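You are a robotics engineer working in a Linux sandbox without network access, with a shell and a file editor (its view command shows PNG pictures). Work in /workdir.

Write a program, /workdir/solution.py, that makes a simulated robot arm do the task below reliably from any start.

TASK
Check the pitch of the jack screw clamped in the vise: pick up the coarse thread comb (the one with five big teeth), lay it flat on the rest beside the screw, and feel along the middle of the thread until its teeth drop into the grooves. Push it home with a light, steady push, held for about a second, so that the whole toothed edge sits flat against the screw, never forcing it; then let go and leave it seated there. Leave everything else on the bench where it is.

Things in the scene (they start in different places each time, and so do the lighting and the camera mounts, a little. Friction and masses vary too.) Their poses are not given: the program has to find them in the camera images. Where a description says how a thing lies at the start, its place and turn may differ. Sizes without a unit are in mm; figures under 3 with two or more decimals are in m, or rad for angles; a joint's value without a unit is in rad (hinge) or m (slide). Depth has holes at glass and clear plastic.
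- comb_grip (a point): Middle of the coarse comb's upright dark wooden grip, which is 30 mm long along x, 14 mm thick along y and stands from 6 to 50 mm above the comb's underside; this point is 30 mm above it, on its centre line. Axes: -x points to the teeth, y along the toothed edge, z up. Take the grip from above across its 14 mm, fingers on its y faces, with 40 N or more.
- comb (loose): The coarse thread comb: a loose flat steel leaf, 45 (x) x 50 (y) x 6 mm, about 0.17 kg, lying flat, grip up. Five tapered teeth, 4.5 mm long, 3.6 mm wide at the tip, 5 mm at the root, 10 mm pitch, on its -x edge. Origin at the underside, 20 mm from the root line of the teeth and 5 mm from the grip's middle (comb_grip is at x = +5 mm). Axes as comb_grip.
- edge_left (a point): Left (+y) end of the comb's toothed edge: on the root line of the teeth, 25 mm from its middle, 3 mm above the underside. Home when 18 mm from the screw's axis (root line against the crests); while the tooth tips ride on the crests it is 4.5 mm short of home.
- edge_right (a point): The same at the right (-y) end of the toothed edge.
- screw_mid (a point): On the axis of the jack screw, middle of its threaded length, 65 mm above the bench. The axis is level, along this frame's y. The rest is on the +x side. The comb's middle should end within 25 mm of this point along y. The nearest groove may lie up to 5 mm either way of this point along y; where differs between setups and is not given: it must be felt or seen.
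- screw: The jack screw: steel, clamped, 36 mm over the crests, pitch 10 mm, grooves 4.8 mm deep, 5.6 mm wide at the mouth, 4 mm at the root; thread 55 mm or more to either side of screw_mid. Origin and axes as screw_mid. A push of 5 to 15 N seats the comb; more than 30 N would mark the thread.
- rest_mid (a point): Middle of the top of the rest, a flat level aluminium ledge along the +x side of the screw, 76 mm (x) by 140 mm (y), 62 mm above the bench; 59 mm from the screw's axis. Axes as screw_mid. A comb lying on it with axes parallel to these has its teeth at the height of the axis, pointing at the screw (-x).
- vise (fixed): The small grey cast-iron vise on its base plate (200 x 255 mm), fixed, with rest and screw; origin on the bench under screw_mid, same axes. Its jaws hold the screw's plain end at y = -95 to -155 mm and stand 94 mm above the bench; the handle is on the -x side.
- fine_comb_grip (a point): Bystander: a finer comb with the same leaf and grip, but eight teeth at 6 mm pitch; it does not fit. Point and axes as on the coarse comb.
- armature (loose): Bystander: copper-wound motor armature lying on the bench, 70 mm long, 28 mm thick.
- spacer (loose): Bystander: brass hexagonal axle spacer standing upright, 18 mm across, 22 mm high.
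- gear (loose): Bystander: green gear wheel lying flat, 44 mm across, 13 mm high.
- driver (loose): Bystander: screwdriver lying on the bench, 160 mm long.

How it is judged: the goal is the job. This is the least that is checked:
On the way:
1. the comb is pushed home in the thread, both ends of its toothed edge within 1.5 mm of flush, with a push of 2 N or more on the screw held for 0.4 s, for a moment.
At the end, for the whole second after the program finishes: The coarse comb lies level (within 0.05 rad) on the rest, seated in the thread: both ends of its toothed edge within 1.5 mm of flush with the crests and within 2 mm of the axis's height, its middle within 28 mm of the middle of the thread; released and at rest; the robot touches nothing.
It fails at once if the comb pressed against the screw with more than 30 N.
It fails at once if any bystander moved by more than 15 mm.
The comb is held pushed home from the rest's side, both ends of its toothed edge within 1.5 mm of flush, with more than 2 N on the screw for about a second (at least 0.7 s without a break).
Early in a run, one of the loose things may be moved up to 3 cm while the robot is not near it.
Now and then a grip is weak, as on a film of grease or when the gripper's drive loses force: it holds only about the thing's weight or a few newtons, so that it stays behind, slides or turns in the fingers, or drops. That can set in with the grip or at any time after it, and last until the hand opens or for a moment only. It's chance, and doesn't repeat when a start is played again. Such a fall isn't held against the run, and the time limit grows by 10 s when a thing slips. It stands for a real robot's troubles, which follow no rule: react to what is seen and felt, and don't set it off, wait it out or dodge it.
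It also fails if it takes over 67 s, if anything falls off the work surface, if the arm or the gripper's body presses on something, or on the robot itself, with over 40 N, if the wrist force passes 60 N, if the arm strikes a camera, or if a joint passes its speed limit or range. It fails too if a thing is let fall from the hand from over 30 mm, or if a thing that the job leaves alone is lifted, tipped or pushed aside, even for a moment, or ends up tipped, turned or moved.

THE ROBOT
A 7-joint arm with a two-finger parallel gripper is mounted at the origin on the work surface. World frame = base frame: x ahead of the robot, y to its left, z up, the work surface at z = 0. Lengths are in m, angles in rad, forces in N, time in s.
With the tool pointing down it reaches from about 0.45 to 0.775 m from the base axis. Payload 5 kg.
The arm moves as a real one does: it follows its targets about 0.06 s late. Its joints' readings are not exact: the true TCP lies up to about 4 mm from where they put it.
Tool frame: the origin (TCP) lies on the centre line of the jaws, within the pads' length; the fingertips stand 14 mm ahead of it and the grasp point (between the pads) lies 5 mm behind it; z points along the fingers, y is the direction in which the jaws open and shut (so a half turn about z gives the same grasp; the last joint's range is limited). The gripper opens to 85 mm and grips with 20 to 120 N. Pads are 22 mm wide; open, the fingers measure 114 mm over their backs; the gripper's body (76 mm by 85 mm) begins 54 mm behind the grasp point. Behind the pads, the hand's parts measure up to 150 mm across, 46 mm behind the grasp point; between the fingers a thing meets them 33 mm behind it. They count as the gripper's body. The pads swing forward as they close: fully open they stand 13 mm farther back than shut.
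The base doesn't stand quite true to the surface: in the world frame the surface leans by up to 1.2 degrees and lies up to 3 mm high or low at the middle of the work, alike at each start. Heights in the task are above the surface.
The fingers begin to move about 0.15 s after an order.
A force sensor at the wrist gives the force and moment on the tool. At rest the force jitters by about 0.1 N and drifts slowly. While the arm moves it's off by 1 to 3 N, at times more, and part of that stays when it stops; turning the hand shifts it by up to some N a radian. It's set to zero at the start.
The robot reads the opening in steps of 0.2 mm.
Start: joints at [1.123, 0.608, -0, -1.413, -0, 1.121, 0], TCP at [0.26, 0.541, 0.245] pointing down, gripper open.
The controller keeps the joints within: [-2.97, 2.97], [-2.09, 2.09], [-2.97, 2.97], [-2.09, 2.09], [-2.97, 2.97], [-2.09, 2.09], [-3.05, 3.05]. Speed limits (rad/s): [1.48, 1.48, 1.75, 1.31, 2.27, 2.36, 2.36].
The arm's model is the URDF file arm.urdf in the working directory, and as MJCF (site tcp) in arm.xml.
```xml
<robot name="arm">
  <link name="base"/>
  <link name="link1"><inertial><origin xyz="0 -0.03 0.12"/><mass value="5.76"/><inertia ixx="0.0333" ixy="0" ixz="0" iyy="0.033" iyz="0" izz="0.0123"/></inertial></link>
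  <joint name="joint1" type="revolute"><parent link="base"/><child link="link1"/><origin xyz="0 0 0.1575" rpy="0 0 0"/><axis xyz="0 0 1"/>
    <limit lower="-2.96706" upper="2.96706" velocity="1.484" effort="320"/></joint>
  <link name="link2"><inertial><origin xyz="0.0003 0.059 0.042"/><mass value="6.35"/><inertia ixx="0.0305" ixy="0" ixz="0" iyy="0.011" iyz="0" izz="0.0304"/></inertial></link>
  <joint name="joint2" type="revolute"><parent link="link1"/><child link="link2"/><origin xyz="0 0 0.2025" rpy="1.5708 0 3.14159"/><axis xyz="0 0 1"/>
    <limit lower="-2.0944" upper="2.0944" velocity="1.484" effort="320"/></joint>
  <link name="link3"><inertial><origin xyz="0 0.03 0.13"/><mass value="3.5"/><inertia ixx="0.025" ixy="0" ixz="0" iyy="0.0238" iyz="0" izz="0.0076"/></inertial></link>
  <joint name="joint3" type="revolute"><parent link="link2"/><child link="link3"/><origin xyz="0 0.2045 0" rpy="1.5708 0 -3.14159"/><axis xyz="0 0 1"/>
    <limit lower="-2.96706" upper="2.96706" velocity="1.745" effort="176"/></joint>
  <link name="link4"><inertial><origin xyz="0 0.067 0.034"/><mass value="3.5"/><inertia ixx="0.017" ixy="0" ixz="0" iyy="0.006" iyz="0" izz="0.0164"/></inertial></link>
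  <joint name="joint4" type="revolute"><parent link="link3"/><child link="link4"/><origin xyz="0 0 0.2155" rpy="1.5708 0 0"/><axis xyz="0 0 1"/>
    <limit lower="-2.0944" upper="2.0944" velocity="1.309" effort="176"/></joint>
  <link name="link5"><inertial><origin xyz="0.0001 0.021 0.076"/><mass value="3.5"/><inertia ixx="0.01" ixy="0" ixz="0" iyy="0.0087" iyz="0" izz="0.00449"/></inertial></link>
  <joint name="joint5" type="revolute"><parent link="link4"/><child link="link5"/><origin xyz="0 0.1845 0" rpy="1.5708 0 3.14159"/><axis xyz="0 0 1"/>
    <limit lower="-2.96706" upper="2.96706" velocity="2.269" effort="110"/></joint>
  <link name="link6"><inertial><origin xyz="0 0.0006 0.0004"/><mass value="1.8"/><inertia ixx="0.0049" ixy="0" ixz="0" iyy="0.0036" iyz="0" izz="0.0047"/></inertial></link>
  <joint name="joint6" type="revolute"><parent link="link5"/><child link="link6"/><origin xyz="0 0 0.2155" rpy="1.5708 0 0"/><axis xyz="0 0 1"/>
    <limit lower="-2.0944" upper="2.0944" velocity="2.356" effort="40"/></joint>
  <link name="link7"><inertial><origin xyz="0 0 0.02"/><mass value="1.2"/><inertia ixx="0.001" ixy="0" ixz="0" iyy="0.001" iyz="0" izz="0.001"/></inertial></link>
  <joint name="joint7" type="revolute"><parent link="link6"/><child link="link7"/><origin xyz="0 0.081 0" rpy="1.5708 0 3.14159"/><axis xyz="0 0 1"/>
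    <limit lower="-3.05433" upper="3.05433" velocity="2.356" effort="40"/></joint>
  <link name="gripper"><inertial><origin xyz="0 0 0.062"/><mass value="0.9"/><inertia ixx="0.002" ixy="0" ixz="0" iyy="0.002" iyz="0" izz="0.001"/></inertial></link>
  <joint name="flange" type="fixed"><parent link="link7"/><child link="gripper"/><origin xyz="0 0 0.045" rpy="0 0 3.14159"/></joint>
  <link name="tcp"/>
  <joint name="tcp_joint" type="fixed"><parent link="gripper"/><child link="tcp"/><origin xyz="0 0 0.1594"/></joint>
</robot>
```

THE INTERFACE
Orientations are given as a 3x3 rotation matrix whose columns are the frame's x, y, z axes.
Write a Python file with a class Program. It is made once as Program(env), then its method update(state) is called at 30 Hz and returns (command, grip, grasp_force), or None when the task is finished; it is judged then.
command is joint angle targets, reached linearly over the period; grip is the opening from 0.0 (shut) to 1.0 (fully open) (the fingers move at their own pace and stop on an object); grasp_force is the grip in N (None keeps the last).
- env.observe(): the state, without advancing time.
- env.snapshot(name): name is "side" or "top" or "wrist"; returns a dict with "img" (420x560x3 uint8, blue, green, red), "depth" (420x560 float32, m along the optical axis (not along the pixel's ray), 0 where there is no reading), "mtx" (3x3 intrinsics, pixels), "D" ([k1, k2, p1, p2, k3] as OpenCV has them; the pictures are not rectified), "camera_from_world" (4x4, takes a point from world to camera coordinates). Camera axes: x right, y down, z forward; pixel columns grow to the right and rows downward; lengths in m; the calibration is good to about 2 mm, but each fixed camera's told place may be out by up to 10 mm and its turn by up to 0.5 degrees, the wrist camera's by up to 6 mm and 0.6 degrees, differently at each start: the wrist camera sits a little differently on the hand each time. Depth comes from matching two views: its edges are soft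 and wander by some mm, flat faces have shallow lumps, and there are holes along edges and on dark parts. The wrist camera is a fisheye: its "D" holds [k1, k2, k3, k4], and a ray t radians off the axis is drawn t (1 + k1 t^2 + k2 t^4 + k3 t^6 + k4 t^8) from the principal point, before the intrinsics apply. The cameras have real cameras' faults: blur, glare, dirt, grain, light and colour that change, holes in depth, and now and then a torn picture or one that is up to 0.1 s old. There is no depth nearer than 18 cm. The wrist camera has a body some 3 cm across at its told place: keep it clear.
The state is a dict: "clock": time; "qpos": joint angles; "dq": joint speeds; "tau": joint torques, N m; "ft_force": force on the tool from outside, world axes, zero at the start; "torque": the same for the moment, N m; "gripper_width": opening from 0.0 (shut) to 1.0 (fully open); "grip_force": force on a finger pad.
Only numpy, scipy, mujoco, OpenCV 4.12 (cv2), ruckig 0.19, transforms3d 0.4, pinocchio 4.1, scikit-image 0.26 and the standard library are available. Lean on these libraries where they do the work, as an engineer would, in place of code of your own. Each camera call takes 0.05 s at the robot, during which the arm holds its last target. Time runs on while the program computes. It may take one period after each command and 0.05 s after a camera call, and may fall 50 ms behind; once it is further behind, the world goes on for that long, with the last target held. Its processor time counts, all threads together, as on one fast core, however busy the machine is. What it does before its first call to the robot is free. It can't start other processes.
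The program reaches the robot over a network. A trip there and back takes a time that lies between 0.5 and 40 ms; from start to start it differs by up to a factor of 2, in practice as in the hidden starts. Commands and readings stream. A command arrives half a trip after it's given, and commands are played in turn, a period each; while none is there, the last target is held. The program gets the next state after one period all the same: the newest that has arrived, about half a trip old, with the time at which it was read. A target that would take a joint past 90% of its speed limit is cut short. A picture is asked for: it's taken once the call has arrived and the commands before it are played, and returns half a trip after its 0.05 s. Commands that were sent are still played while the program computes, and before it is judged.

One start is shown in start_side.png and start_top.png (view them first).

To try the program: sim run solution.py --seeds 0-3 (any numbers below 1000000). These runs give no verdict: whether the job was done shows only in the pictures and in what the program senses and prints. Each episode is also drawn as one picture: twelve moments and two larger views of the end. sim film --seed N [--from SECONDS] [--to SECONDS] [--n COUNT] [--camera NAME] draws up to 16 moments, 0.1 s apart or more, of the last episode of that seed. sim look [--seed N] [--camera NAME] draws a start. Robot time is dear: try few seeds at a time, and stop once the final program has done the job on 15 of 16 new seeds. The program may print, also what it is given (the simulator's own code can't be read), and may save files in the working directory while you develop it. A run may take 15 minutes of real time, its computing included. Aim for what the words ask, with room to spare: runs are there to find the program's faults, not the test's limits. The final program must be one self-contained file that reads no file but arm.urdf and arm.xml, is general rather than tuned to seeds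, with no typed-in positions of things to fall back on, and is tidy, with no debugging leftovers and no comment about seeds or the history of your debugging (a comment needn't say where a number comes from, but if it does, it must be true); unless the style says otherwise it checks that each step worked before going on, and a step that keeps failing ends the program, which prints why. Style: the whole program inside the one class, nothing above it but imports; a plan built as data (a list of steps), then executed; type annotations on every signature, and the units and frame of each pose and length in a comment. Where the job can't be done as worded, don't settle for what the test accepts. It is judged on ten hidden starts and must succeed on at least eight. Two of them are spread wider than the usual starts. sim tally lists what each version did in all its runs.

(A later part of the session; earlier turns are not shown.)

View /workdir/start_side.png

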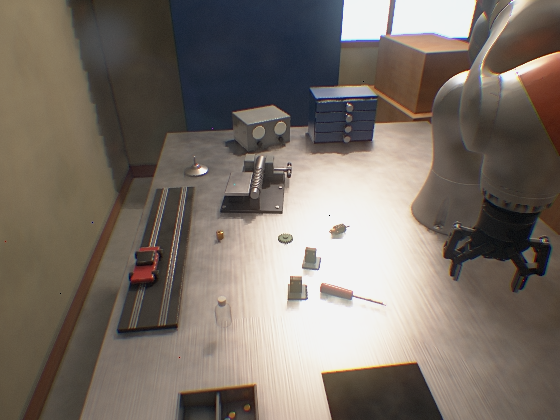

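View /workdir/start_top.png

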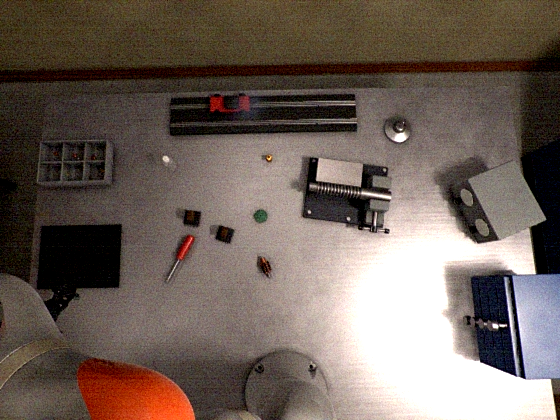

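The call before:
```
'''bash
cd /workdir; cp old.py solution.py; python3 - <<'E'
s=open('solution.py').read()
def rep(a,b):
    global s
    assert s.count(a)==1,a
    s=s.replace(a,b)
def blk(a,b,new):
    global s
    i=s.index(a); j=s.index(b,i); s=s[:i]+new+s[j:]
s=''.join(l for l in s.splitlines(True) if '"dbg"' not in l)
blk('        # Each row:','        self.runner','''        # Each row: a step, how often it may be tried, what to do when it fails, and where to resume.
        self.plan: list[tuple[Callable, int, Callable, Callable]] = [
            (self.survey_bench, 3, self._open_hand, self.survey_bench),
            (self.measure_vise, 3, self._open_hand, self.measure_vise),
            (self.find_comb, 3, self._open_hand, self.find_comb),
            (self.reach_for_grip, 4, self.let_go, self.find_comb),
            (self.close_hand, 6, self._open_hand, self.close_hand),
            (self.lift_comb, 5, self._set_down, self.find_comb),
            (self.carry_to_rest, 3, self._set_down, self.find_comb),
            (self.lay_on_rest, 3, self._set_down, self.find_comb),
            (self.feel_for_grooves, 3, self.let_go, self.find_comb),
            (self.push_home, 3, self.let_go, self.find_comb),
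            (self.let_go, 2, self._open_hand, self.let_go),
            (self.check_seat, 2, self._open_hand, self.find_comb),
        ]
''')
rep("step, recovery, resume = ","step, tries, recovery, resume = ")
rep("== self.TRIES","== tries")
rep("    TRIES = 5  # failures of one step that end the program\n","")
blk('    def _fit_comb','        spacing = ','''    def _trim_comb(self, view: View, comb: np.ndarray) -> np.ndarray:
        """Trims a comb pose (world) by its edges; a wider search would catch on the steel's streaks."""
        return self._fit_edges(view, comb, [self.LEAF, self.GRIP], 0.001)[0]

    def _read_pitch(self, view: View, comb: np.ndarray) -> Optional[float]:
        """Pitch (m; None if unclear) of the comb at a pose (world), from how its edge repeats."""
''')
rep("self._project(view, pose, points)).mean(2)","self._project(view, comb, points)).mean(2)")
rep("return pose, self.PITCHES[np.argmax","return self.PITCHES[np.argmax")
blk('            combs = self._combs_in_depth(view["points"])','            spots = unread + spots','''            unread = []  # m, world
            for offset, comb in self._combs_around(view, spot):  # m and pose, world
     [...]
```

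```bash
cd /workdir; cat -n solution.py | sed -n '431,$p'
```

```text
     1	import contextlib
     2	import itertools
     3	from typing import Any, Callable, Generator, Iterator, Optional
     4	
     5	import cv2
     6	import mujoco
     7	import numpy as np
     8	import ruckig
     9	from numpy.typing import ArrayLike
    10	from scipy import ndimage, optimize
    11	from scipy.spatial.transform import Rotation
    12	
    13	
    14	class Program:
    15	    """Seats the coarse thread comb in the jack screw's thread.
    16	
    17	    Units are m, rad, N and s unless a comment says otherwise. A pose is a 4x4 matrix; a twist is
    18	    (x, y, z, rotation vector); a box is (low corner, high corner). The frames are:
    19	      world   the robot's base
    20	      tool    at the TCP, z along the fingers, y across the jaws, wrist camera on the +x side
    21	      vise    on the bench under the middle of the thread, y along the screw, rest on the +x side
    22	      comb    on the comb's underside, teeth towards -x, z up
    23	      camera  x right, y down, z forward
    24	    """
    25	
    26	    Motion = Generator[None, None, Any]  # yields once per control period
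    27	    View = dict[str, np.ndarray]  # one look through a camera, see _look
    28	
    29	    class Fault(Exception):
    30	        """A step's check failed; the text says why."""
    31	
    32	    PERIOD = 1 / 30  # s
    33	
    34	    # Robot.
    35	    JOINT_RANGE = np.array([2.94, 2.07, 2.94, 2.07, 2.94, 2.07, 3.02])  # rad, either way
    36	    JOINT_SPEED = 0.7 * np.array([1.48, 1.48, 1.75, 1.31, 2.27, 2.36, 2.36])  # rad/s
    37	    REACH = (0.43, 0.77)  # m, TCP from the world z axis
    38	    STROKE = 0.085  # m, jaws fully open
    39	    OPENING = 0.034  # m, jaws ready to take the grip
    40	    GRIP_FORCE = 80.0  # N
    41	    FINGERS = np.array([[-0.012, -0.018, -0.1], [0.012, 0.018, 0.015]])  # m, tool: when shut
    42	    KNUCKLES = np.array([[-0.019, -0.075, -0.1], [0.019, 0.075, -0.021]])  # m, tool
    43	
    44	    # Comb: m, comb frame.
    45	    LEAF = np.array([[-0.020, -0.025, 0.0], [0.025, 0.025, 0.006]])
    46	    GRIP = np.array([[-0.010, -0.007, 0.006], [0.020, 0.007, 0.050]])
    47	    EDGE_ENDS = np.array([[-0.020, 0.025, 0.003], [-0.020, -0.025, 0.003]])
    48	    BESIDE_FINGERS = np.array([  # boxes: what the wrist camera sees of a held comb
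    49	        [[0.017, -0.023, 0.005], [0.025, 0.023, 0.006]],
    50	        [[0.020, -0.005, 0.006], [0.020, 0.005, 0.050]],
    51	        [[0.008, -0.005, 0.050], [0.020, 0.005, 0.050]],
    52	    ])
    53	    TOOTH = 0.0045  # length along x
    54	    COARSE_PITCH = 0.010  # along y
    55	    FINE_PITCH = 0.006  # along y
    56	    GRASP = np.array([[1, 0, 0, 0.005], [0, -1, 0, 0], [0, 0, -1, 0.028], [0, 0, 0, 1]])  # tool pose
    57	
    58	    # Vise: m, vise frame.
    59	    REST = np.array([[0.021, -0.070, 0.0], [0.097, 0.070, 0.062]])
    60	    SCREW = np.array([[-0.018, -0.155, 0.0], [0.018, 0.085, 0.083]])
    61	    JAWS = np.array([[-0.055, -0.155, 0.0], [0.055, -0.095, 0.094]])
    62	    HANDLE = np.array([[-0.140, -0.175, 0.0], [-0.055, -0.075, 0.070]])
    63	    CREST_X = 0.018
    64	
    65	    # Contact forces, N.
    66	    LAY_FORCE = 1.5
    67	    FEEL_FORCE = 3.0
    68	    PUSH_FORCE = 9.0
    69	    STOP_FORCE = 18.0
    70	    BUMP_FORCE = 8.0
    71	    PROBE_SPEED = 0.006  # m/s, where contact may come at any moment
    72	    GIVE = np.array([0.0004, 0.0003, 0.00015])  # m/s per N of force error, vise axes
    73	
    74	    # Height map of the bench: cell size and first cell's x, y (m, world), number of cells.
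    75	    CELL = 0.004
    76	    MAP_ORIGIN = np.array([0.2, -0.7])
    77	    MAP_SHAPE = (190, 350)
    78	
    79	    def __init__(self, env: Any) -> None:
    80	        cv2.setNumThreads(1)
    81	        self.env = env
    82	        self.model = mujoco.MjModel.from_xml_path("arm.xml")
    83	        self.data = mujoco.MjData(self.model)
    84	        self.rays: dict[str, np.ndarray] = {}  # camera frame, per pixel, z = 1
    85	        self.state = env.observe()
    86	        self.joints = np.array(self.state["qpos"])  # rad, as commanded
    87	        self.opening = self.OPENING  # m, as commanded
    88	        self.mount_fix = np.eye(4)  # true wrist camera pose, told camera frame
    89	        self.camera_at = np.zeros(3)  # m, tool: the wrist camera
    90	        self.vise = np.eye(4)  # vise pose, world
    91	        self.comb = np.eye(4)  # comb pose where it last lay, world
    92	        self.holding = False
    93	        self.grain = np.zeros(0)  # the held comb as last seen, see _comb_grain
    94	        self.hints: list[np.ndarray] = []  # m, world: spots where the comb may stand
    95	        self.view_turns = [-0.3, 0.9]  # rad, world z: hand turns for reading teeth, the first in use
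    96	        self.zero = np.zeros(6)  # N and N m, world: the force sensor's reading without contact
    97	
    98	        # Each row: a step, how often it may be tried, what to do when it fails, and where to resume.
    99	        self.plan: list[tuple[Callable, int, Callable, Callable]] = [
   100	            (self.survey_bench, 3, self._open_hand, self.survey_bench),
   101	            (self.measure_vise, 3, self._open_hand, self.measure_vise),
   102	            (self.find_comb, 3, self._open_hand, self.find_comb),
   103	            (self.reach_for_grip, 4, self.let_go, self.find_comb),
   104	            (self.close_hand, 6, self._open_hand, self.close_hand),
   105	            (self.lift_comb, 5, self._set_down, self.find_comb),
   106	            (self.carry_to_rest, 3, self._set_down, self.find_comb),
   107	            (self.lay_on_rest, 3, self._set_down, self.find_comb),
   108	            (self.feel_for_grooves, 3, self.let_go, self.find_comb),
   109	            (self.push_home, 3, self.let_go, self.find_comb),
   110	            (self.let_go, 2, self._open_hand, self.let_go),
   111	            (self.check_seat, 2, self._open_hand, self.find_comb),
   112	        ]
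   113	        self.runner = self._execute()
   114	
   115	    def update(self, state: dict[str, Any]) -> Optional[tuple[np.ndarray, float, float]]:
   116	        self.state = state
   117	        try:
   118	            next(self.runner)
   119	        except StopIteration:
   120	            return None
   121	        return self.joints.copy(), self.opening / self.STROKE, self.GRIP_FORCE
   122	
   123	    def _execute(self) -> Motion:
   124	        steps = [row[0] for row in self.plan]
   125	        failures = [0] * len(steps)
   126	        index = 0
   127	        while index < len(steps):
   128	            step, tries, recovery, resume = self.plan[index]
   129	            try:
   130	                yield from step()
   131	                index += 1
   132	            except self.Fault as fault:
   133	                print(f"{self.state['clock']:.1f} s: {step.__name__} failed: {fault}.")
   134	                failures[index] += 1
   135	                try:
   136	                    yield from recovery()
   137	                except self.Fault as trouble:
   138	                    print(f"Giving up: cannot free the hand: {trouble}.")
   139	                    return
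   140	                if failures[index] == tries:
   141	                    print(f"Giving up: {step.__name__} keeps failing: {fault}.")
   142	                    return
   143	                index = steps.index(resume)
   144	        print("Done: the coarse comb is seated in the thread.")
   145	
   146	    # ------------------------------------------------------------------ steps
   147	
   148	    def survey_bench(self) -> Motion:
   149	        """Finds the vise, and things as tall as a comb, roughly with the fixed cameras."""
   150	        yield
   151	        told = np.linalg.inv(self.env.snapshot("wrist")["camera_from_world"])  # camera pose, world
   152	        self.camera_at = (np.linalg.inv(self._tool()) @ told)[:3, 3]
   153	        top, side = self._height_map("top"), self._height_map("side")
   154	        self.vise = self._match_vise(top)
   155	        self.hints = self._comb_sized_spots(top, side)
   156	
   157	    def measure_vise(self) -> Motion:
   158	        """Sees the rest with the hand turned two ways, which also calibrates the wrist camera."""
   159	        middle = self._apply(self.vise, [*self.REST.mean(0)[:2], self.REST[1, 2]])  # m, world
   160	        sightings = []  # (told camera pose, world; vise pose, camera)
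   161	        self.mount_fix = np.eye(4)
   162	        for turn in (1.2, -0.7):  # rad
   163	            yield from self._travel(self._viewpoint(middle, turn))
   164	            view = self._look("wrist")
   165	            self.vise = self._fit_rest(view, self._level_on_rest(view, self.vise), 0.02)
   166	            sightings.append((view["pose"], np.linalg.inv(view["pose"]) @ self.vise))
   167	        self._calibrate(sightings)
   168	
   169	    def find_comb(self) -> Motion:
   170	        """Looks straight down on one likely spot after another until it sees coarse teeth."""
   171	        spots, fine = list(self.hints), []  # m, world
   172	        for _ in range(7):
   173	            spots = [s for s in spots if all(np.linalg.norm((s - f)[:2]) > 0.03 for f in fine)]
   174	            if not spots:
   175	                break
   176	            spot = spots.pop(0)
   177	            yield from self._travel(self._viewpoint(spot, self.view_turns[0]))
   178	            view = self._look("wrist")
   179	            unread = []  # m, world
   180	            for offset, comb in self._combs_around(view, spot):  # m and pose, world
   181	                below = offset < 0.025
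   182	                pitch = self._read_pitch(view, comb) if below else None  # m, comb y
   183	                if pitch == self.COARSE_PITCH:
   184	                    self.comb, self.hints = comb, [comb[:3, 3]]
   185	                    self._check_room(view)
   186	                    return
   187	                (fine if pitch == self.FINE_PITCH else unread).append(comb[:3, 3])
   188	                if below and pitch is None:
   189	                    self.view_turns.reverse()
   190	            spots = unread + spots
   191	        self.hints = self._comb_sized_spots(self._height_map("top"), self._height_map("side")) + self.hints[:1]
   192	        raise self.Fault("no upright comb with five teeth is in sight")
   193	
   194	    def reach_for_grip(self) -> Motion:
   195	        """Looks once more from just above the grip, then lowers the fingers either side of it."""
   196	        yield from self._travel(self.comb @ self._pose([0, 0, 0.08]) @ self.GRASP)
   197	        view = self._look("wrist")
   198	        self.comb = self._trim_comb(view, self.comb)
   199	        self._check_grip_below(view)
   200	        yield from self._line(self.comb @ self.GRASP, 0.08, self._hand_is_free)
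   201	
   202	    def close_hand(self) -> Motion:
   203	        """Takes the grip across its thickness and notes how the comb looks in the hand."""
   204	        self.opening = 0.0
   205	        for _ in self._periods(1.0, "the fingers did not close firmly on the grip"):
   206	            yield
   207	            if self._grip_is_firm():
   208	                break
   209	        yield from self._wait(0.2)
   210	        self.grain = self._comb_grain()
   211	        yield
   212	        self._check_firm()
   213	        self.holding = True
   214	
   215	    def lift_comb(self) -> Motion:
   216	        """Lifts a little, sees that the comb came along, and rises clear of the vise."""
   217	        yield from self._line(self._pose([0, 0, 0.008]) @ self._target(), 0.02, self._grip_is_firm)
   218	        self._check_hold()
   219	        rise = self.JAWS[1, 2] + 0.008 - self._comb_in_vise()[2, 3]  # m, world z
   220	        yield from self._line(self._pose([0, 0, rise]) @ self._target(), 0.15, self._grip_is_firm)
   221	        self._check_hold()
   222	
   223	    def carry_to_rest(self) -> Motion:
   224	        """Brings the comb over the rest, teeth facing the thread half a pitch off its middle."""
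   225	        x = self.CREST_X + 0.009 + self.TOOTH - self.LEAF[0, 0]  # m, vise: comb origin
   226	        y = -self.COARSE_PITCH / 2  # m, vise
   227	        high = self._pose([x, y, self._comb_in_vise()[2, 3]])  # comb pose, vise
   228	        low = self._pose([x, y, self.REST[1, 2] + 0.006])  # comb pose, vise
   229	        yield from self._travel(self.vise @ high @ self.GRASP, 0.35, self._comb_is_in_hand)
   230	        # A changed look is a slip or just other light; then the comb goes all the way down by feel.
   231	        if self._comb_looks_unmoved():
   232	            yield from self._line(self.vise @ low @ self.GRASP, 0.04, self._grip_is_firm, self._hand_is_free)
   233	
   234	    def lay_on_rest(self) -> Motion:
   235	        """Lowers the comb until the rest bears it, which has to happen at the rest's height."""
   236	        yield from self._tare()
   237	        borne = 0.0  # s
   238	        for _ in self._periods(10.0, "the rest was not felt under the comb"):
   239	            excess = self._load()[2] - self.LAY_FORCE  # N, vise z
   240	            height = self._comb_in_vise()[2, 3] - self.REST[1, 2]  # m, vise z
   241	            borne = borne + self.PERIOD if excess > -self.LAY_FORCE / 2 else 0.0
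   242	            if borne > 0.25 or height < -0.003:
   243	                break
   244	            speed = excess * self.GIVE[2] if borne else -np.clip(2 * height, 0.0012, self.PROBE_SPEED)  # m/s
   245	            yield from self._nudge([0, 0, speed, 0, 0, 0])
   246	        if abs(height) > 0.0015:
   247	            raise self.Fault("the comb does not lie flat on the rest")
   248	        self.grain = self._comb_grain()
   249	
   250	    def feel_for_grooves(self) -> Motion:
   251	        """Brings the teeth to the crests and slides them along the thread until they drop in."""
   252	        touching = 0.0  # s
   253	        for _ in self._periods(6.0, "the thread was not felt"):
   254	            yield from self._press(self.FEEL_FORCE)
   255	            touching = touching + self.PERIOD if self._load()[0] > 0.75 * self.FEEL_FORCE else 0.0
   256	            if touching > 0.3:
   257	                break
   258	            if self._gap() < self.TOOTH / 2:
   259	                return
   260	        on_crests = self._gap()  # m, vise x
   261	        for _ in self._periods(6.0, "the teeth did not drop into the grooves"):
   262	            yield from self._press(self.FEEL_FORCE, slide=0.003)
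   263	            if self._gap() < on_crests - 0.001:
   264	                return
   265	
   266	    def push_home(self) -> Motion:
   267	        """Pushes lightly until the whole edge bears on the screw, and holds that for a second."""
   268	        steady = 0.0  # s
   269	        for _ in self._periods(7.0, "the push did not become steady"):
   270	            yield from self._press(self.PUSH_FORCE, square=True)
   271	            if self._gap() < -0.003:
   272	                raise self.Fault("the comb gives way in the fingers")
   273	            flat = abs(self._edge_moment()) < 0.7 * self.PUSH_FORCE * self.LEAF[1, 1]
   274	            steady = steady + self.PERIOD if flat and abs(self._load()[0] - self.PUSH_FORCE) < 2.5 else 0.0
   275	            if steady > 1.0:
   276	                break
   277	        self._check_hold()
   278	        if self._gap() > 0.0015:
   279	            raise self.Fault("the comb stopped short of home")
   280	
   281	    def let_go(self) -> Motion:
   282	        """Eases off, opens the hand and withdraws it along the fingers."""
   283	        if self.holding:
   284	            taken_at, self.comb = self.comb[:3, 3], self.vise @ self._comb_in_vise()  # m and pose, world
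   285	            self.hints, self.holding = list(np.linspace(self.comb[:3, 3], taken_at, 3)), False
   286	            for joints in np.linspace(self.joints, self.state["qpos"], 9):
   287	                self.joints = joints
   288	                yield
   289	        yield from self._open_hand()
   290	        rise = self.comb[2, 3] + 0.11 - self._target()[2, 3]  # m, world z
   291	        if rise > 0.005:
   292	            yield from self._line(self._target() @ self._pose([0, 0, -rise]), 0.15)
   293	
   294	    def check_seat(self) -> Motion:
   295	        """Sees from above that the comb stayed seated, measuring it against the rest."""
   296	        yield from self._travel(self._viewpoint(self.comb[:3, 3], 0.0))
   297	        view = self._look("wrist")
   298	        vise = self._fit_rest(view, self.vise, 0.003)  # pose, world
   299	        combs = self._combs_around(view, self.comb[:3, 3])  # m and pose, world
   300	        if not combs:
   301	            raise self.Fault("the comb is not seen on the rest")
   302	        ends = self._apply(np.linalg.inv(vise) @ combs[0][1], self.EDGE_ENDS)  # m, vise
   303	        gaps, along = ends[:, 0] - self.CREST_X, ends[:, 1].mean()  # m, vise x and y
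   304	        print(f"Edge ends {np.round(1e3 * gaps, 1)} mm from flush, {1e3 * along:.1f} mm from the thread's middle.")
   305	        if np.abs(gaps).max() > 0.0013 or abs(along) > 0.025:
   306	            raise self.Fault("the toothed edge is not flush with the middle of the thread")
   307	
   308	    def _open_hand(self) -> Motion:
   309	        self.opening = self.OPENING
   310	        for _ in self._periods(2.0, "the fingers did not open"):
   311	            yield
   312	            if self._width() > self.OPENING - 0.004:
   313	                break
   314	
   315	    def _set_down(self) -> Motion:
   316	        """Lowers a comb that may have sunk in the fingers onto the rest or its old place; lets go."""
   317	        yield from self._wait(0.2)
   318	        place = self._comb_in_vise()[:3, 3]  # m, vise
   319	        over_rest = self._inside(place[:2], self.REST[:, :2], 0.0)
   320	        floor = self.REST[1, 2] if over_rest else (np.linalg.inv(self.vise) @ self.comb)[2, 3]  # m, vise z
   321	        surely_free = place[2] - floor - np.ptp(self.GRIP[:, 2])  # m, vise z
   322	        if surely_free > 0:
   323	            with contextlib.suppress(self.Fault):  # a comb that drops out is looked for afterwards
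   324	                yield from self._line(self._pose([0, 0, -surely_free]) @ self._target(), 0.12, self._comb_is_in_hand)
   325	        yield from self._tare()
   326	        while self._comb_is_in_hand() and self._comb_in_vise()[2, 3] > floor + 0.001:
   327	            if self._load()[2] > self.LAY_FORCE or not self._hand_is_free():
   328	                break
   329	            lower = self._pose([0, 0, -self.PROBE_SPEED * self.PERIOD]) @ self._target()  # tool pose, world
   330	            self.joints = self._inverse(lower, self.joints)
   331	            yield
   332	        yield from self.let_go()
   333	
   334	    # ------------------------------------------------------------------ checks
   335	
   336	    def _periods(self, seconds: float, complaint: str) -> Iterator[int]:
   337	        """Counts control periods for a loop that has to end within the given time."""
   338	        yield from range(round(seconds / self.PERIOD))
   339	        raise self.Fault(complaint)
   340	
   341	    def _width(self) -> float:
   342	        """Opening of the jaws, m."""
   343	        return self.state["gripper_width"] * self.STROKE
   344	
   345	    def _comb_is_in_hand(self) -> bool:
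   346	        return abs(self._width() - np.ptp(self.GRIP[:, 1])) < 0.005
   347	
   348	    def _grip_is_firm(self) -> bool:
   349	        return self._comb_is_in_hand() and self.state["grip_force"] > self.GRIP_FORCE / 2
   350	
   351	    def _hand_is_free(self) -> bool:
   352	        return abs(self.state["ft_force"][2]) < self.BUMP_FORCE
   353	
   354	    def _check_firm(self) -> None:
   355	        if not self._grip_is_firm():
   356	            raise self.Fault("the grip has gone weak")
   357	
   358	    def _check_room(self, view: View) -> None:
   359	        """Sees that nothing stands where the hand will be when it takes the comb."""
   360	        points = self._apply(np.linalg.inv(self.comb @ self.GRASP), view["points"])  # m, tool at the grasp
   361	        beside_grip = points[np.abs(points[:, 1]) > self.OPENING / 2]
   362	        if self._in_hand(beside_grip, -0.003).sum() > 40:
   363	            raise self.Fault("there is no room for the fingers beside the comb")
   364	
   365	    def _check_grip_below(self, view: View) -> None:
   366	        """Sees in depth that the grip's top is where the comb's pose puts it."""
   367	        points = self._apply(np.linalg.inv(self.comb), view["points"])  # m, comb
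   368	        tall = points[self._inside(points, self.GRIP, 0.012) & (points[:, 2] > self.GRIP[1, 2] - 0.005)]
   369	        if len(tall) < 40 or self._inside(tall, self.GRIP, 0.0025).mean() < 0.9:
   370	            raise self.Fault("the comb has moved")
   371	
   372	    def _comb_grain(self) -> np.ndarray:
   373	        """The held comb's fine texture in a wrist picture, with the lighting evened out."""
   374	        view = self._look("wrist")
   375	        slope = cv2.Sobel(cv2.GaussianBlur(view["image"].mean(2), (0, 0), 3.0, sigmaY=1.0), -1, 0, 1)
   376	        slope /= np.sqrt(cv2.GaussianBlur(slope ** 2, (0, 0), 4)) + 0.1
   377	        mask = np.zeros(slope.shape, np.uint8)
   378	        for box in self.BESIDE_FINGERS:
   379	            corners = np.array(list(itertools.product(*box.T)))  # m, comb
   380	            pixels = self._project(view, self.vise @ self._comb_in_vise(), corners)
   381	            cv2.fillConvexPoly(mask, cv2.convexHull(np.rint(pixels).astype(np.int32)), 1)
   382	        grain = (slope - slope[mask > 0].mean()) * mask
   383	        return grain / np.linalg.norm(grain)
   384	
   385	    def _comb_looks_unmoved(self) -> bool:
   386	        """Whether the held comb's grain matches the last look's clearly best without a shift."""
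   387	        before, self.grain = self.grain, self._comb_grain()
   388	        shifts = np.arange(-15, 16)  # px, picture rows
   389	        match = np.array([np.sum(before * np.roll(self.grain, shift, 0)) for shift in shifts])
   390	        still, moved = match[np.abs(shifts) <= 1].max(), match[np.abs(shifts) > 2].max()
   391	        return still > max(0.35, moved + 0.12)
   392	
   393	    def _check_hold(self) -> None:
   394	        if not self._comb_looks_unmoved():
   395	            raise self.Fault("the comb has slipped in the fingers")
   396	
   397	    # ------------------------------------------------------------------ contact
   398	
   399	    def _wrench(self) -> np.ndarray:
   400	        """Force (N) and moment (N m) on the tool, world axes."""
   401	        return np.r_[self.state["ft_force"], self.state["torque"]]
   402	
   403	    def _tare(self) -> Motion:
   404	        readings = []
   405	        for _ in range(6):
   406	            yield
   407	            readings.append(self._wrench())
   408	        self.zero = np.mean(readings, axis=0)
   409	
   410	    def _load(self) -> np.ndarray:
   411	        """Force (N) and moment (N m) on the tool since the last tare, vise axes."""
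   412	        return ((self._wrench() - self.zero).reshape(2, 3) @ self.vise[:3, :3]).ravel()
   413	
   414	    def _edge_moment(self) -> float:
   415	        """Moment (N m) about vise z through the middle of the toothed edge."""
   416	        load = self._load()
   417	        return load[5] + (self.GRASP[0, 3] - self.LEAF[0, 0]) * load[1]
   418	
   419	    def _press(self, force: float, slide: float = 0.0, square: bool = False) -> Motion:
   420	        """One period of leaning on the screw with force (N) while resting lightly on the rest.
   421	
   422	        slide is a speed along the screw (m/s, vise y); square lets the edge turn flat against it.
   423	        """
   424	        load = self._load()
   425	        error = load[:3] - [force, 0.0, self.LAY_FORCE]  # N, vise
   426	        speed = np.clip(error * self.GIVE, -0.003, 0.003) + [0, slide, 0]  # m/s, vise
   427	        if load[0] < self.FEEL_FORCE / 2:
   428	            speed[0] = -np.clip(2 * (self._gap() - self.TOOTH), 0.003, self.PROBE_SPEED)
   429	        turn = np.clip(0.1 * self._edge_moment(), -0.02, 0.02) if square else 0.0  # rad/s, vise z
   430	        yield from self._nudge([*speed, 0, 0, turn])
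```

```text
   431	
   432	    def _nudge(self, rate: ArrayLike) -> Motion:
   433	        """Moves the held comb for one period; rate: m/s and rad/s about its edge's middle, vise axes."""
   434	        self._check_firm()
   435	        if np.linalg.norm(self._load()[:3]) > self.STOP_FORCE:
   436	            raise self.Fault("the comb meets too much force")
   437	        pivot = self.vise.copy()  # pose, world
   438	        pivot[:3, 3] = self._apply(self._target() @ np.linalg.inv(self.GRASP), self.EDGE_ENDS.mean(0))
   439	        step = pivot @ self._pose(np.multiply(rate, self.PERIOD)) @ np.linalg.inv(pivot)
   440	        self.joints = self._inverse(step @ self._target(), self.joints)
   441	        yield
   442	
   443	    def _comb_in_vise(self) -> np.ndarray:
   444	        """Pose of the held comb, vise frame."""
   445	        return np.linalg.inv(self.vise) @ self._tool() @ np.linalg.inv(self.GRASP)
   446	
   447	    def _gap(self) -> float:
   448	        """How far the held comb's toothed edge is from home: m, vise x."""
   449	        return self._apply(self._comb_in_vise(), self.EDGE_ENDS.mean(0))[0] - self.CREST_X
   450	
   451	    # ------------------------------------------------------------------ motion
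   452	
   453	    def _forward(self, joints: np.ndarray) -> np.ndarray:
   454	        """Tool pose (world) at the joint angles (rad)."""
   455	        self.data.qpos[:] = joints
   456	        mujoco.mj_kinematics(self.model, self.data)
   457	        pose = self._pose(self.data.site("tcp").xpos)
   458	        pose[:3, :3] = self.data.site("tcp").xmat.reshape(3, 3)
   459	        return pose
   460	
   461	    def _inverse(self, tool: np.ndarray, start: np.ndarray) -> np.ndarray:
   462	        """Joint angles (rad) near start for a tool pose (world), with the third joint kept still."""
   463	        joints, jacobian, free = start.copy(), np.zeros((6, 7)), [0, 1, 3, 4, 5, 6]
   464	        for _ in range(60):
   465	            now = self._forward(joints)
   466	            turn = Rotation.from_matrix(tool[:3, :3] @ now[:3, :3].T).as_rotvec()  # rad, world
   467	            error = np.r_[tool[:3, 3] - now[:3, 3], turn]
   468	            if np.abs(error).max() < 1e-7:
   469	                joints[6] = (joints[6] + np.pi) % (2 * np.pi) - np.pi
   470	                if (np.abs(joints) < self.JOINT_RANGE).all():
   471	                    return joints
   472	                break
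   473	            mujoco.mj_comPos(self.model, self.data)
   474	            mujoco.mj_jacSite(self.model, self.data, jacobian[:3], jacobian[3:], self.model.site("tcp").id)
   475	            step = np.linalg.lstsq(jacobian[:, free], error, rcond=1e-4)[0]  # rad
   476	            joints[free] += step / max(1.0, np.abs(step).max() / 0.3)
   477	        raise self.Fault("the pose is out of the arm's reach")
   478	
   479	    def _tool(self) -> np.ndarray:
   480	        """Measured tool pose, world."""
   481	        return self._forward(self.state["qpos"])
   482	
   483	    def _target(self) -> np.ndarray:
   484	        """Commanded tool pose, world."""
   485	        return self._forward(self.joints)
   486	
   487	    def _viewpoint(self, spot: np.ndarray, turn: float) -> np.ndarray:
   488	        """Tool pose (world) with the camera over spot (m, world), turned (rad) from pointing outwards."""
   489	        tool = self._pose([*spot, 0, 0, np.arctan2(spot[1], spot[0]) + turn])
   490	        tool = tool @ self._pose([0.015, 0, 0.255, np.pi, 0, 0]) @ self._pose(-self.camera_at)
   491	        radius = np.linalg.norm(tool[:2, 3])  # m, world
   492	        tool[:2, 3] *= np.clip(radius, *self.REACH) / radius
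   493	        return tool
   494	
   495	    def _wait(self, seconds: float) -> Motion:
   496	        for _ in range(round(seconds / self.PERIOD)):
   497	            yield
   498	
   499	    def _posture(self, tool: np.ndarray) -> np.ndarray:
   500	        """Joint angles (rad) for a tool pose (world); swings the elbow out if the last joint needs room."""
   501	        for swing in (0.0, 0.7, -0.7):  # rad
   502	            start = self.joints.copy()
   503	            start[[0, 2]] = np.arctan2(tool[1, 3], tool[0, 3]), swing
   504	            with contextlib.suppress(self.Fault):
   505	                joints = self._inverse(tool, start)
   506	                if abs(joints[6]) < self.JOINT_RANGE[6] - 0.06:
   507	                    return joints
   508	        raise self.Fault("the pose is out of the arm's reach")
   509	
   510	    def _travel(self, tool: np.ndarray, speed: float = 0.6, *conditions: Callable[[], bool]) -> Motion:
   511	        """Goes to a tool pose (world) at about speed (m/s), rising early and coming down late."""
   512	        end = self._posture(tool)
   513	        first, last = self._target()[2, 3], tool[2, 3]  # m, world z
   514	        high = max(first, last)  # m, world z
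   515	        path = []
   516	        for share in np.linspace(0, 1, 61):
   517	            joints = self.joints + share * (end - self.joints)
   518	            via = self._forward(joints)  # tool pose, world
   519	            via[2, 3] = high + (1 - share) ** 3 * (first - high) + share ** 3 * (last - high)
   520	            path.append(self._inverse(via, joints))
   521	        yield from self._follow(np.array(path), speed, *conditions)
   522	
   523	    def _line(self, tool: np.ndarray, speed: float, *conditions: Callable[[], bool]) -> Motion:
   524	        """Goes straight to a tool pose (world) at up to speed (m/s)."""
   525	        start = self._target()
   526	        twist = self._twist(np.linalg.inv(start) @ tool)  # m and rad, tool
   527	        path = [self.joints]
   528	        for share in np.linspace(0, 1, 21)[1:]:
   529	            path.append(self._inverse(start @ self._pose(share * twist), path[-1]))
   530	        yield from self._follow(np.array(path), speed, *conditions)
   531	
   532	    def _follow(self, path: np.ndarray, speed: float, *conditions: Callable[[], bool]) -> Motion:
   533	        """Runs along joint waypoints (rad) at speed (m/s) and settles; brakes if a condition fails."""
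   534	        shares = np.linspace(0, 1, len(path))
   535	        length = np.linalg.norm((self._forward(path[-1]) - self._forward(path[0]))[:3, 3])  # m
   536	        slope = np.abs(np.diff(path, axis=0)).max(0) / shares[1]  # rad per whole path
   537	        rate = 1 / max(length / speed, (slope / self.JOINT_SPEED).max(), 0.1)  # paths/s
   538	        planner, order, step = ruckig.Ruckig(1, self.PERIOD), ruckig.InputParameter(1), ruckig.OutputParameter(1)
   539	        order.current_position, order.target_position = [0.0], [1.0]
   540	        order.max_velocity, order.max_acceleration, order.max_jerk = [rate], [3 * rate], [20 * rate]
   541	        broken, result = [], ruckig.Result.Working
   542	        while result == ruckig.Result.Working:
   543	            broken = broken or [condition for condition in conditions if not condition()]
   544	            if broken:
   545	                order.control_interface = ruckig.ControlInterface.Velocity
   546	                order.max_acceleration, order.max_jerk = [8 * rate], [150 * rate]
   547	            result = planner.update(order, step)
   548	            step.pass_to_input(order)
   549	            self.joints = np.array([np.interp(step.new_position[0], shares, joint) for joint in path.T])
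   550	            yield
   551	        if broken:
   552	            raise self.Fault(f"braked, as '{broken[0].__name__.replace('_', ' ').strip()}' no longer holds")
   553	        yield from self._wait(0.2)
   554	
   555	    # ------------------------------------------------------------------ cameras
   556	
   557	    def _look(self, name: str) -> View:
   558	        """Merges three pictures against grain, tears and holes.
   559	
   560	        Gives "image" (log brightness, BGR), "points" (m, world), the camera's "pose" (world) and
   561	        its "mtx" and "D".
   562	        """
   563	        shots = [self.env.snapshot(name) for _ in range(3)]
   564	        mtx, distortion = np.array(shots[0]["mtx"], float), np.array(shots[0]["D"], float)
   565	        pose = np.linalg.inv(shots[-1]["camera_from_world"])
   566	        if name == "wrist":
   567	            pose = pose @ self.mount_fix
   568	        if name not in self.rays:
   569	            pixels = np.indices(shots[0]["depth"].shape, float)[::-1].reshape(2, -1).T[:, None].copy()
   570	            lens = cv2.fisheye if name == "wrist" else cv2
   571	            self.rays[name] = cv2.convertPointsToHomogeneous(lens.undistortPoints(pixels, mtx, distortion))[:, 0]
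   572	        a, b, c = (shot["img"] for shot in shots)
   573	        median = np.maximum(np.minimum(a, b), np.minimum(np.maximum(a, b), c))
   574	        depths = np.array([shot["depth"].ravel() for shot in shots])  # m, camera z
   575	        depth = depths.sum(0) / np.maximum((depths > 0).sum(0), 1)
   576	        valid = (depth > 0) & (depths.max(0) < 1.015 * depth)
   577	        points = self._apply(pose, self.rays[name][valid] * depth[valid, None])
   578	        image = np.log(median.astype(np.float32) + 12)
   579	        return {"image": image, "points": points, "pose": pose, "mtx": mtx, "D": distortion}
   580	
   581	    def _project(self, view: View, pose: np.ndarray, points: np.ndarray) -> np.ndarray:
   582	        """Wrist camera pixels of points (m) given in a frame with this pose (world)."""
   583	        seen = self._apply(np.linalg.inv(view["pose"]) @ pose, points).reshape(-1, 1, 3)  # m, camera
   584	        pixels = cv2.fisheye.distortPoints(seen[..., :2] / seen[..., 2:], view["mtx"], view["D"])
   585	        return pixels.reshape(*points.shape[:-1], 2)
   586	
   587	    @staticmethod
   588	    def _sample(view: View, pixels: np.ndarray) -> np.ndarray:
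   589	        grid = pixels.reshape(len(pixels), -1, 2).astype(np.float32)
   590	        values = cv2.remap(view["image"], grid, None, cv2.INTER_LINEAR, borderMode=cv2.BORDER_REPLICATE)
   591	        return values.reshape(*pixels.shape[:-1], 3)
   592	
   593	    # ------------------------------------------------------------------ finding things in depth
   594	
   595	    def _height_map(self, camera: str) -> np.ndarray:
   596	        """Height above the bench (m) per cell as a fixed camera sees it, -1 where unseen."""
   597	        points = self._look(camera)["points"]  # m, world
   598	        low = (np.abs(points[:, 2]) < 0.04) & (np.hypot(*points[:, :2].T) < self.REACH[1] + 0.1)
   599	        bench = self._fit_plane(points[low & (points[:, 0] > self.MAP_ORIGIN[0])][::7], 0.003)  # pose, world
   600	        heights = self._apply(np.linalg.inv(bench), points)[:, 2].astype(np.float32)
   601	        cells = np.rint((points[:, :2] - self.MAP_ORIGIN) / self.CELL).astype(int)
   602	        keep = ((cells >= 0) & (cells < self.MAP_SHAPE)).all(1) & (heights > -0.02) & (heights < 0.2)
   603	        grid = np.full(self.MAP_SHAPE, -1, np.float32)
   604	        np.maximum.at(grid, tuple(cells[keep].T), heights[keep])
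   605	        return grid
   606	
   607	    def _match_vise(self, heights: np.ndarray) -> np.ndarray:
   608	        """Rough vise pose (world) from matching its shape against a height map."""
   609	        nearest = ndimage.distance_transform_edt(heights == -1, return_distances=False, return_indices=True)
   610	        half = 50  # cells
   611	        filled = np.pad(heights[tuple(nearest)], half)
   612	        cells = np.moveaxis(np.indices((2 * half + 1, 2 * half + 1)) - half, 0, -1) * self.CELL  # m, world axes
   613	        window = np.array([[-0.06, -0.155], [0.12, 0.1]])  # m, vise
   614	        matches = []
   615	        for yaw in np.radians(np.arange(-180, 180, 5)):
   616	            local = cells @ self._pose([0, 0, 0, 0, 0, yaw])[:2, :2]  # m, vise
   617	            shape = np.full(local.shape[:2], 0.008, np.float32)  # m above the bench
   618	            for box in (self.REST, self.SCREW, self.JAWS):
   619	                shape[self._inside(local, box[:, :2], 0.001)] = box[1, 2]
   620	            mask = self._inside(local, window, 0.0).astype(np.float32)
   621	            misfit = cv2.matchTemplate(filled, shape, cv2.TM_SQDIFF, mask=mask) / mask.sum()  # m^2
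   622	            matches.append((misfit.min(), yaw, np.unravel_index(misfit.argmin(), misfit.shape)))
   623	        misfit, yaw, cell = min(matches)
   624	        if misfit > 0.028 ** 2:
   625	            raise self.Fault("nothing on the bench is shaped like the vise")
   626	        return self._pose([*(self.MAP_ORIGIN + np.array(cell) * self.CELL), 0, 0, 0, yaw])
   627	
   628	    def _on_vise(self, points: np.ndarray, margin: float) -> np.ndarray:
   629	        """Which points (m, world) lie within margin (m) of the vise's raised parts."""
   630	        local = self._apply(np.linalg.inv(self.vise), points)  # m, vise
   631	        parts = (self.REST, self.SCREW, self.JAWS, self.HANDLE)
   632	        return np.any([self._inside(local, box, margin) for box in parts], axis=0)
   633	
   634	    def _comb_sized_spots(self, *maps: np.ndarray) -> list[np.ndarray]:
   635	        """Spots (m, world) under small lumps about a comb's height, the likeliest first."""
   636	        spots, scores = [], []
   637	        for heights in maps:
   638	            tall = heights > 0.025
   639	            labels, count = ndimage.label(ndimage.binary_dilation(tall), np.ones((3, 3)))
   640	            for label in range(1, count + 1):
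   641	                cells = np.argwhere((labels == label) & tall)
   642	                top = np.percentile(heights[tuple(cells.T)], 90)  # m above the bench
   643	                spot = np.r_[self.MAP_ORIGIN + cells.mean(0) * self.CELL, 0.0]
   644	                small = len(cells) > 3 and np.ptp(cells, axis=0).max() * self.CELL < 0.07 and top < 0.07
   645	                in_reach = self.REACH[0] - 0.03 < np.linalg.norm(spot) < self.REACH[1] + 0.04
   646	                if not small or not in_reach or self._on_vise(spot, 0.015):
   647	                    continue
   648	                score = min(len(cells), 25) * np.exp(-((top - self.GRIP[1, 2]) / 0.015) ** 2)
   649	                same = [k for k, other in enumerate(spots) if np.linalg.norm(other - spot) < 0.04]
   650	                if same:
   651	                    spots[same[0]] = (spots[same[0]] + spot) / 2
   652	                    scores[same[0]] += score
   653	                else:
   654	                    spots.append(spot)
   655	                    scores.append(score)
   656	        return [spots[k] for k in np.argsort(scores)[::-1][:4]]
   657	
   658	    def _level_on_rest(self, view: View, vise: np.ndarray) -> np.ndarray:
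   659	        """Corrects the height and tilt of a vise pose (world) from the depth of the rest's top."""
   660	        local = self._apply(np.linalg.inv(vise), view["points"][::3])  # m, vise
   661	        on_top = self._inside(local[:, :2], self.REST[:, :2], -0.008) & (np.abs(local[:, 2] - self.REST[1, 2]) < 0.02)
   662	        top = self._fit_plane(local[on_top], 0.001)  # pose, vise
   663	        return vise @ top @ self._pose(-np.r_[top[:2, 3], self.REST[1, 2]])
   664	
   665	    def _combs_around(self, view: View, spot: np.ndarray) -> list[tuple[float, np.ndarray]]:
   666	        """Upright combs in a view, nearest first: level distance (m) from spot (m, world), pose (world)."""
   667	        points = view["points"]  # m, world
   668	        raised = points[self._apply(np.linalg.inv(self.vise), points)[:, 2] > 0.036]
   669	        raised = raised[~self._on_vise(raised, 0.005)]
   670	        cells = np.rint((raised[:, :2] - self.MAP_ORIGIN) / self.CELL).astype(int)
   671	        keep = ((cells >= 0) & (cells < self.MAP_SHAPE)).all(1)
   672	        raised, cells = raised[keep], tuple(cells[keep].T)
   673	        occupied = np.zeros(self.MAP_SHAPE, bool)
   674	        occupied[cells] = True
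   675	        labels, count = ndimage.label(occupied, np.ones((3, 3)))
   676	        lumps = (raised[labels[cells] == label] for label in range(1, count + 1))
   677	        combs = []
   678	        for lump in lumps:
   679	            if len(lump) > 100 and np.ptp(lump[:, :2], axis=0).max() < 0.085:
   680	                with contextlib.suppress(self.Fault):
   681	                    combs.append(self._trim_comb(view, self._comb_under(lump, points)))
   682	        offsets = [np.linalg.norm((comb[:3, 3] - spot)[:2]) for comb in combs]  # m, world
   683	        return [(offsets[k], combs[k]) for k in np.argsort(offsets)]
   684	
   685	    def _comb_under(self, lump: np.ndarray, points: np.ndarray) -> np.ndarray:
   686	        """Pose (world) of the comb whose grip is the lump; lump and all points: m, world."""
   687	        cap = lump[lump[:, 2] > np.percentile(lump[:, 2], 97) - 0.012]
   688	        frame = self._fit_plane(cap, 0.001)  # pose of the grip's top, world
   689	        local = self._apply(np.linalg.inv(frame), cap)
   690	        centre, sides, angle = cv2.minAreaRect(local[np.abs(local[:, 2]) < 0.002, :2].astype(np.float32))
   691	        if not (0.022 < max(sides) < 0.037 and 0.009 < min(sides) < 0.020):
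   692	            raise self.Fault("the lump is not shaped like a grip")
   693	        yaw = np.radians(angle if sides[0] > sides[1] else angle + 90)
   694	        frame = frame @ self._pose([*centre, 0, 0, 0, yaw])
   695	        local = self._apply(np.linalg.inv(frame), points[np.abs(points[:, 0] - frame[0, 3]) < 0.06])
   696	        local = local[(np.abs(local[:, :2]) < [0.03, 0.022]).all(1)] + [0, 0, np.ptp(self.GRIP[:, 2])]
   697	        leaf = self._fit_plane(local[(np.abs(local[:, ::2]) < [0.018, 0.004]).all(1)], 0.001)  # pose, grip's top
   698	        on_leaf = local[np.abs(self._apply(np.linalg.inv(leaf), local)[:, 2]) < 0.0015]
   699	        teeth_ahead = on_leaf[np.abs(on_leaf[:, 0]) > 0.0215, 0].sum() > 0  # the leaf is longer on their side
   700	        leaf[:3, 3] = 0
   701	        frame = frame @ leaf @ self._pose([0, 0, 0, 0, 0, np.pi * teeth_ahead])
   702	        return frame @ self._pose([-self.GRIP[:, 0].mean(), 0, -self.GRIP[1, 2]])
   703	
   704	    def _fit_plane(self, points: np.ndarray, tolerance: float) -> np.ndarray:
   705	        """Pose, in the points' frame, of the near-level plane most lie on within tolerance (m)."""
   706	        design = np.c_[points[:, :2], np.ones(len(points))]
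   707	        keep = np.ones(len(points), bool)
   708	        for band in tolerance * np.array([6, 3, 2, 1, 1, 1]):
   709	            if keep.sum() < 40:
   710	                raise self.Fault("too little depth on a flat face")
   711	            plane = np.linalg.lstsq(design[keep], points[keep, 2], rcond=None)[0]
   712	            misfit = points[:, 2] - design @ plane  # m
   713	            keep = np.abs(misfit - np.median(misfit[keep])) < band
   714	        tilt, _ = Rotation.align_vectors([[-plane[0], -plane[1], 1]], [[0, 0, 1]])
   715	        return self._pose([*points[keep].mean(0), *tilt.as_rotvec()])
   716	
   717	    # ------------------------------------------------------------------ measuring things in pictures
   718	
   719	    def _fit_rest(self, view: View, vise: np.ndarray, reach: float) -> np.ndarray:
   720	        """Vise pose (world) from the outline of the rest's top, within reach (m) of the given one."""
   721	        top = self.REST.copy()
   722	        top[0, 2] = top[1, 2]
   723	        pose, quality = self._fit_edges(view, vise, [top], reach)
   724	        if quality < 0.6:
   725	            raise self.Fault("the outline of the rest is not seen")
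   726	        return pose
   727	
   728	    def _trim_comb(self, view: View, comb: np.ndarray) -> np.ndarray:
   729	        """Trims a comb pose (world) by its edges; a wider search would catch on the steel's streaks."""
   730	        return self._fit_edges(view, comb, [self.LEAF, self.GRIP], 0.001)[0]
   731	
   732	    def _read_pitch(self, view: View, comb: np.ndarray) -> Optional[float]:
   733	        """Pitch (m; None if unclear) of the comb at a pose (world), from how its edge repeats."""
   734	        spacing = 0.00025  # m, comb y
   735	        y = np.arange(*self.LEAF[:, 1], spacing)  # m, comb
   736	        x = self.LEAF[0, 0] - np.linspace(0.0005, 0.004, 8)  # m, comb
   737	        points = np.stack(np.broadcast_arrays(x[:, None], y, self.LEAF[1, 2]), axis=-1)
   738	        strip = self._sample(view, self._project(view, comb, points)).mean(2)
   739	        strip = ndimage.gaussian_filter1d(strip, 2) - ndimage.gaussian_filter1d(strip, 16)
   740	        strip /= np.sqrt(ndimage.gaussian_filter1d((strip ** 2).mean(0), 20)) + 0.01
   741	        pitches, likeness = (self.COARSE_PITCH, self.FINE_PITCH), []
   742	        for pitch in pitches:
   743	            lags = round(pitch / spacing) * np.array([1, 2])
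   744	            likeness.append(np.mean([(strip[:, lag:] * strip[:, :-lag]).mean() for lag in lags]))
   745	        clear = max(likeness) > 0.12 and np.ptp(likeness) > 0.2
   746	        return pitches[np.argmax(likeness)] if clear else None
   747	
   748	    def _visible_edges(self, view: View, pose: np.ndarray, boxes: list[np.ndarray]) -> np.ndarray:
   749	        """Short runs of points (m, the boxes' frame, whose pose is in world) on the edges in sight."""
   750	        eye = (np.linalg.inv(pose) @ view["pose"])[:3, 3]  # m, the boxes' frame
   751	        runs = []
   752	        for box, along, sides in itertools.product(boxes, range(3), itertools.product((0, 1), repeat=2)):
   753	            across = [axis for axis in range(3) if axis != along]
   754	            at = box[sides, across]
   755	            if box[0, along] == box[1, along] or ((eye[across] > at) != sides).all():
   756	                continue
   757	            count = int(np.clip(np.ptp(box[:, along]) / 0.006, 1, 10))
   758	            run = np.zeros((count * 9, 3))
   759	            run[:, across] = at
   760	            run[:, along] = np.linspace(*(box[:, along] + [0.001, -0.001]), len(run))
   761	            runs.append(run.reshape(count, 9, 3))
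   762	        runs = np.unique(np.concatenate(runs), axis=0)
   763	        sight = runs[:, ::4, None] + np.linspace(0.005, 0.6, 60)[:, None] * (eye - runs[:, ::4, None])
   764	        hidden = self._in_hand(self._apply(np.linalg.inv(self._tool()) @ pose, sight), 0.0)
   765	        for box in boxes:
   766	            hidden |= self._inside(sight, box, -0.0001)
   767	        pixels = self._project(view, pose, runs)
   768	        in_picture = ((pixels > 4) & (pixels < np.array(view["image"].shape[1::-1]) - 5)).all(axis=(1, 2))
   769	        long_enough = np.linalg.norm(pixels[:, -1] - pixels[:, 0], axis=1) > 4
   770	        return runs[~hidden.any(axis=(1, 2)) & in_picture & long_enough]
   771	
   772	    def _fit_edges(self, view: View, pose: np.ndarray, boxes: list[np.ndarray],
   773	                   reach: float) -> tuple[np.ndarray, float]:
   774	        """Slides and turns a pose (world) in its own xy plane until the boxes' edges lie on the picture's.
   775	
   776	        Searches a grid out to reach (m), then finer ones. Also gives a quality, 0 to 1.
   777	        """
   778	        size = np.ptp(boxes[0], axis=0).max()  # m
   779	        unit = np.diag([1, 1, 0, 0, 0, 1.5 / size])[[0, 1, 5]]  # twist per m of search
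   780	        grid = np.array(list(itertools.product(np.linspace(-1, 1, 17), repeat=3)))
   781	        while True:
   782	            runs = self._visible_edges(view, pose, boxes)
   783	            if len(runs) < 8:
   784	                return pose, 0.0
   785	            pixels = self._project(view, pose, runs)
   786	            normal = (pixels[:, -1] - pixels[:, 0])[:, ::-1] * [1, -1]
   787	            normal /= np.linalg.norm(normal, axis=1, keepdims=True)
   788	            moved = np.array([self._project(view, pose @ self._pose(1e-4 * u), runs[:, 4]) for u in unit])
   789	            shifts = reach * grid @ ((moved - pixels[:, 4]) * normal).sum(2) / 1e-4  # px, per trial and run
   790	            span = np.ceil(np.abs(shifts).max()) + 8  # px
   791	            offsets = np.arange(-span, span + 0.1, 0.25)  # px
   792	            colours = self._sample(view, pixels[:, :, None] + offsets[:, None] * normal[:, None, None]).mean(1)
   793	            blur = max(0.6, np.abs(shifts).max() / 25)  # px
   794	            slope = np.linalg.norm(ndimage.gaussian_filter1d(colours, 4 * blur, axis=1, order=1), axis=2)
   795	            strength = slope / (slope.max(1, keepdims=True) + 0.004 / blur)
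   796	            scores = np.mean([np.interp(s, offsets, row) for s, row in zip(shifts.T, strength)], axis=0)
   797	            pose = pose @ self._pose(reach * grid[scores.argmax()] @ unit)
   798	            if reach < 0.0006:
   799	                return pose, scores.max()
   800	            reach /= 3
   801	
   802	    def _calibrate(self, sightings: list[tuple[np.ndarray, np.ndarray]]) -> None:
   803	        """Finds the camera mount and the vise pose on which all sightings agree.
   804	
   805	        A sighting is (told camera pose, world; vise pose, camera).
   806	        """
   807	        noise = np.repeat([0.0002, 0.002], 3)  # m and rad, of a sighting
   808	        doubt = np.repeat([0.003, 0.005], 3)  # m and rad, of the told mount
   809	
   810	        def misfit(twists: np.ndarray) -> np.ndarray:
   811	            fix, back = self._pose(twists[:6]), np.linalg.inv(self.vise @ self._pose(twists[6:]))
   812	            errors = [self._twist(back @ camera @ fix @ seen) / noise for camera, seen in sightings]
   813	            return np.concatenate([*errors, twists[:6] / doubt])
   814	
   815	        result = optimize.least_squares(misfit, np.zeros(12), x_scale=0.001)
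   816	        if np.abs(result.fun).max() > 5:
   817	            raise self.Fault("the views of the rest disagree")
   818	        self.mount_fix, self.vise = self._pose(result.x[:6]), self.vise @ self._pose(result.x[6:])
   819	
   820	    # ------------------------------------------------------------------ geometry
   821	
   822	    def _in_hand(self, points: np.ndarray, margin: float) -> np.ndarray:
   823	        """Which points (m, tool) lie within margin (m) of the fingers or their knuckles."""
   824	        spread = np.array([0, self._width() / 2, 0])  # m, tool
   825	        fingers = self.FINGERS + [-spread, spread]  # m, tool
   826	        return self._inside(points, fingers, margin) | self._inside(points, self.KNUCKLES, margin)
   827	
   828	    @staticmethod
   829	    def _pose(twist: ArrayLike) -> np.ndarray:
   830	        """Pose from a place (m) and, if given, a rotation vector (rad)."""
   831	        pose = np.eye(4)
   832	        pose[:3, 3] = twist[:3]
   833	        if len(twist) == 6:
   834	            pose[:3, :3] = Rotation.from_rotvec(twist[3:]).as_matrix()
   835	        return pose
   836	
   837	    @staticmethod
   838	    def _twist(pose: np.ndarray) -> np.ndarray:
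   839	        """Place (m) and rotation vector (rad) of a pose, in the frame it is given in."""
   840	        return np.r_[pose[:3, 3], Rotation.from_matrix(pose[:3, :3]).as_rotvec()]
   841	
   842	    @staticmethod
   843	    def _apply(pose: np.ndarray, points: ArrayLike) -> np.ndarray:
   844	        """Takes points (m) from a pose's own frame to the frame it is given in."""
   845	        return np.asarray(points) @ pose[:3, :3].T + pose[:3, 3]
   846	
   847	    @staticmethod
   848	    def _inside(points: np.ndarray, box: np.ndarray, margin: float) -> np.ndarray:
   849	        """Which points lie in the box grown by margin (all m, same frame)."""
   850	        return ((points > box[0] - margin) & (points < box[1] + margin)).all(-1)
```

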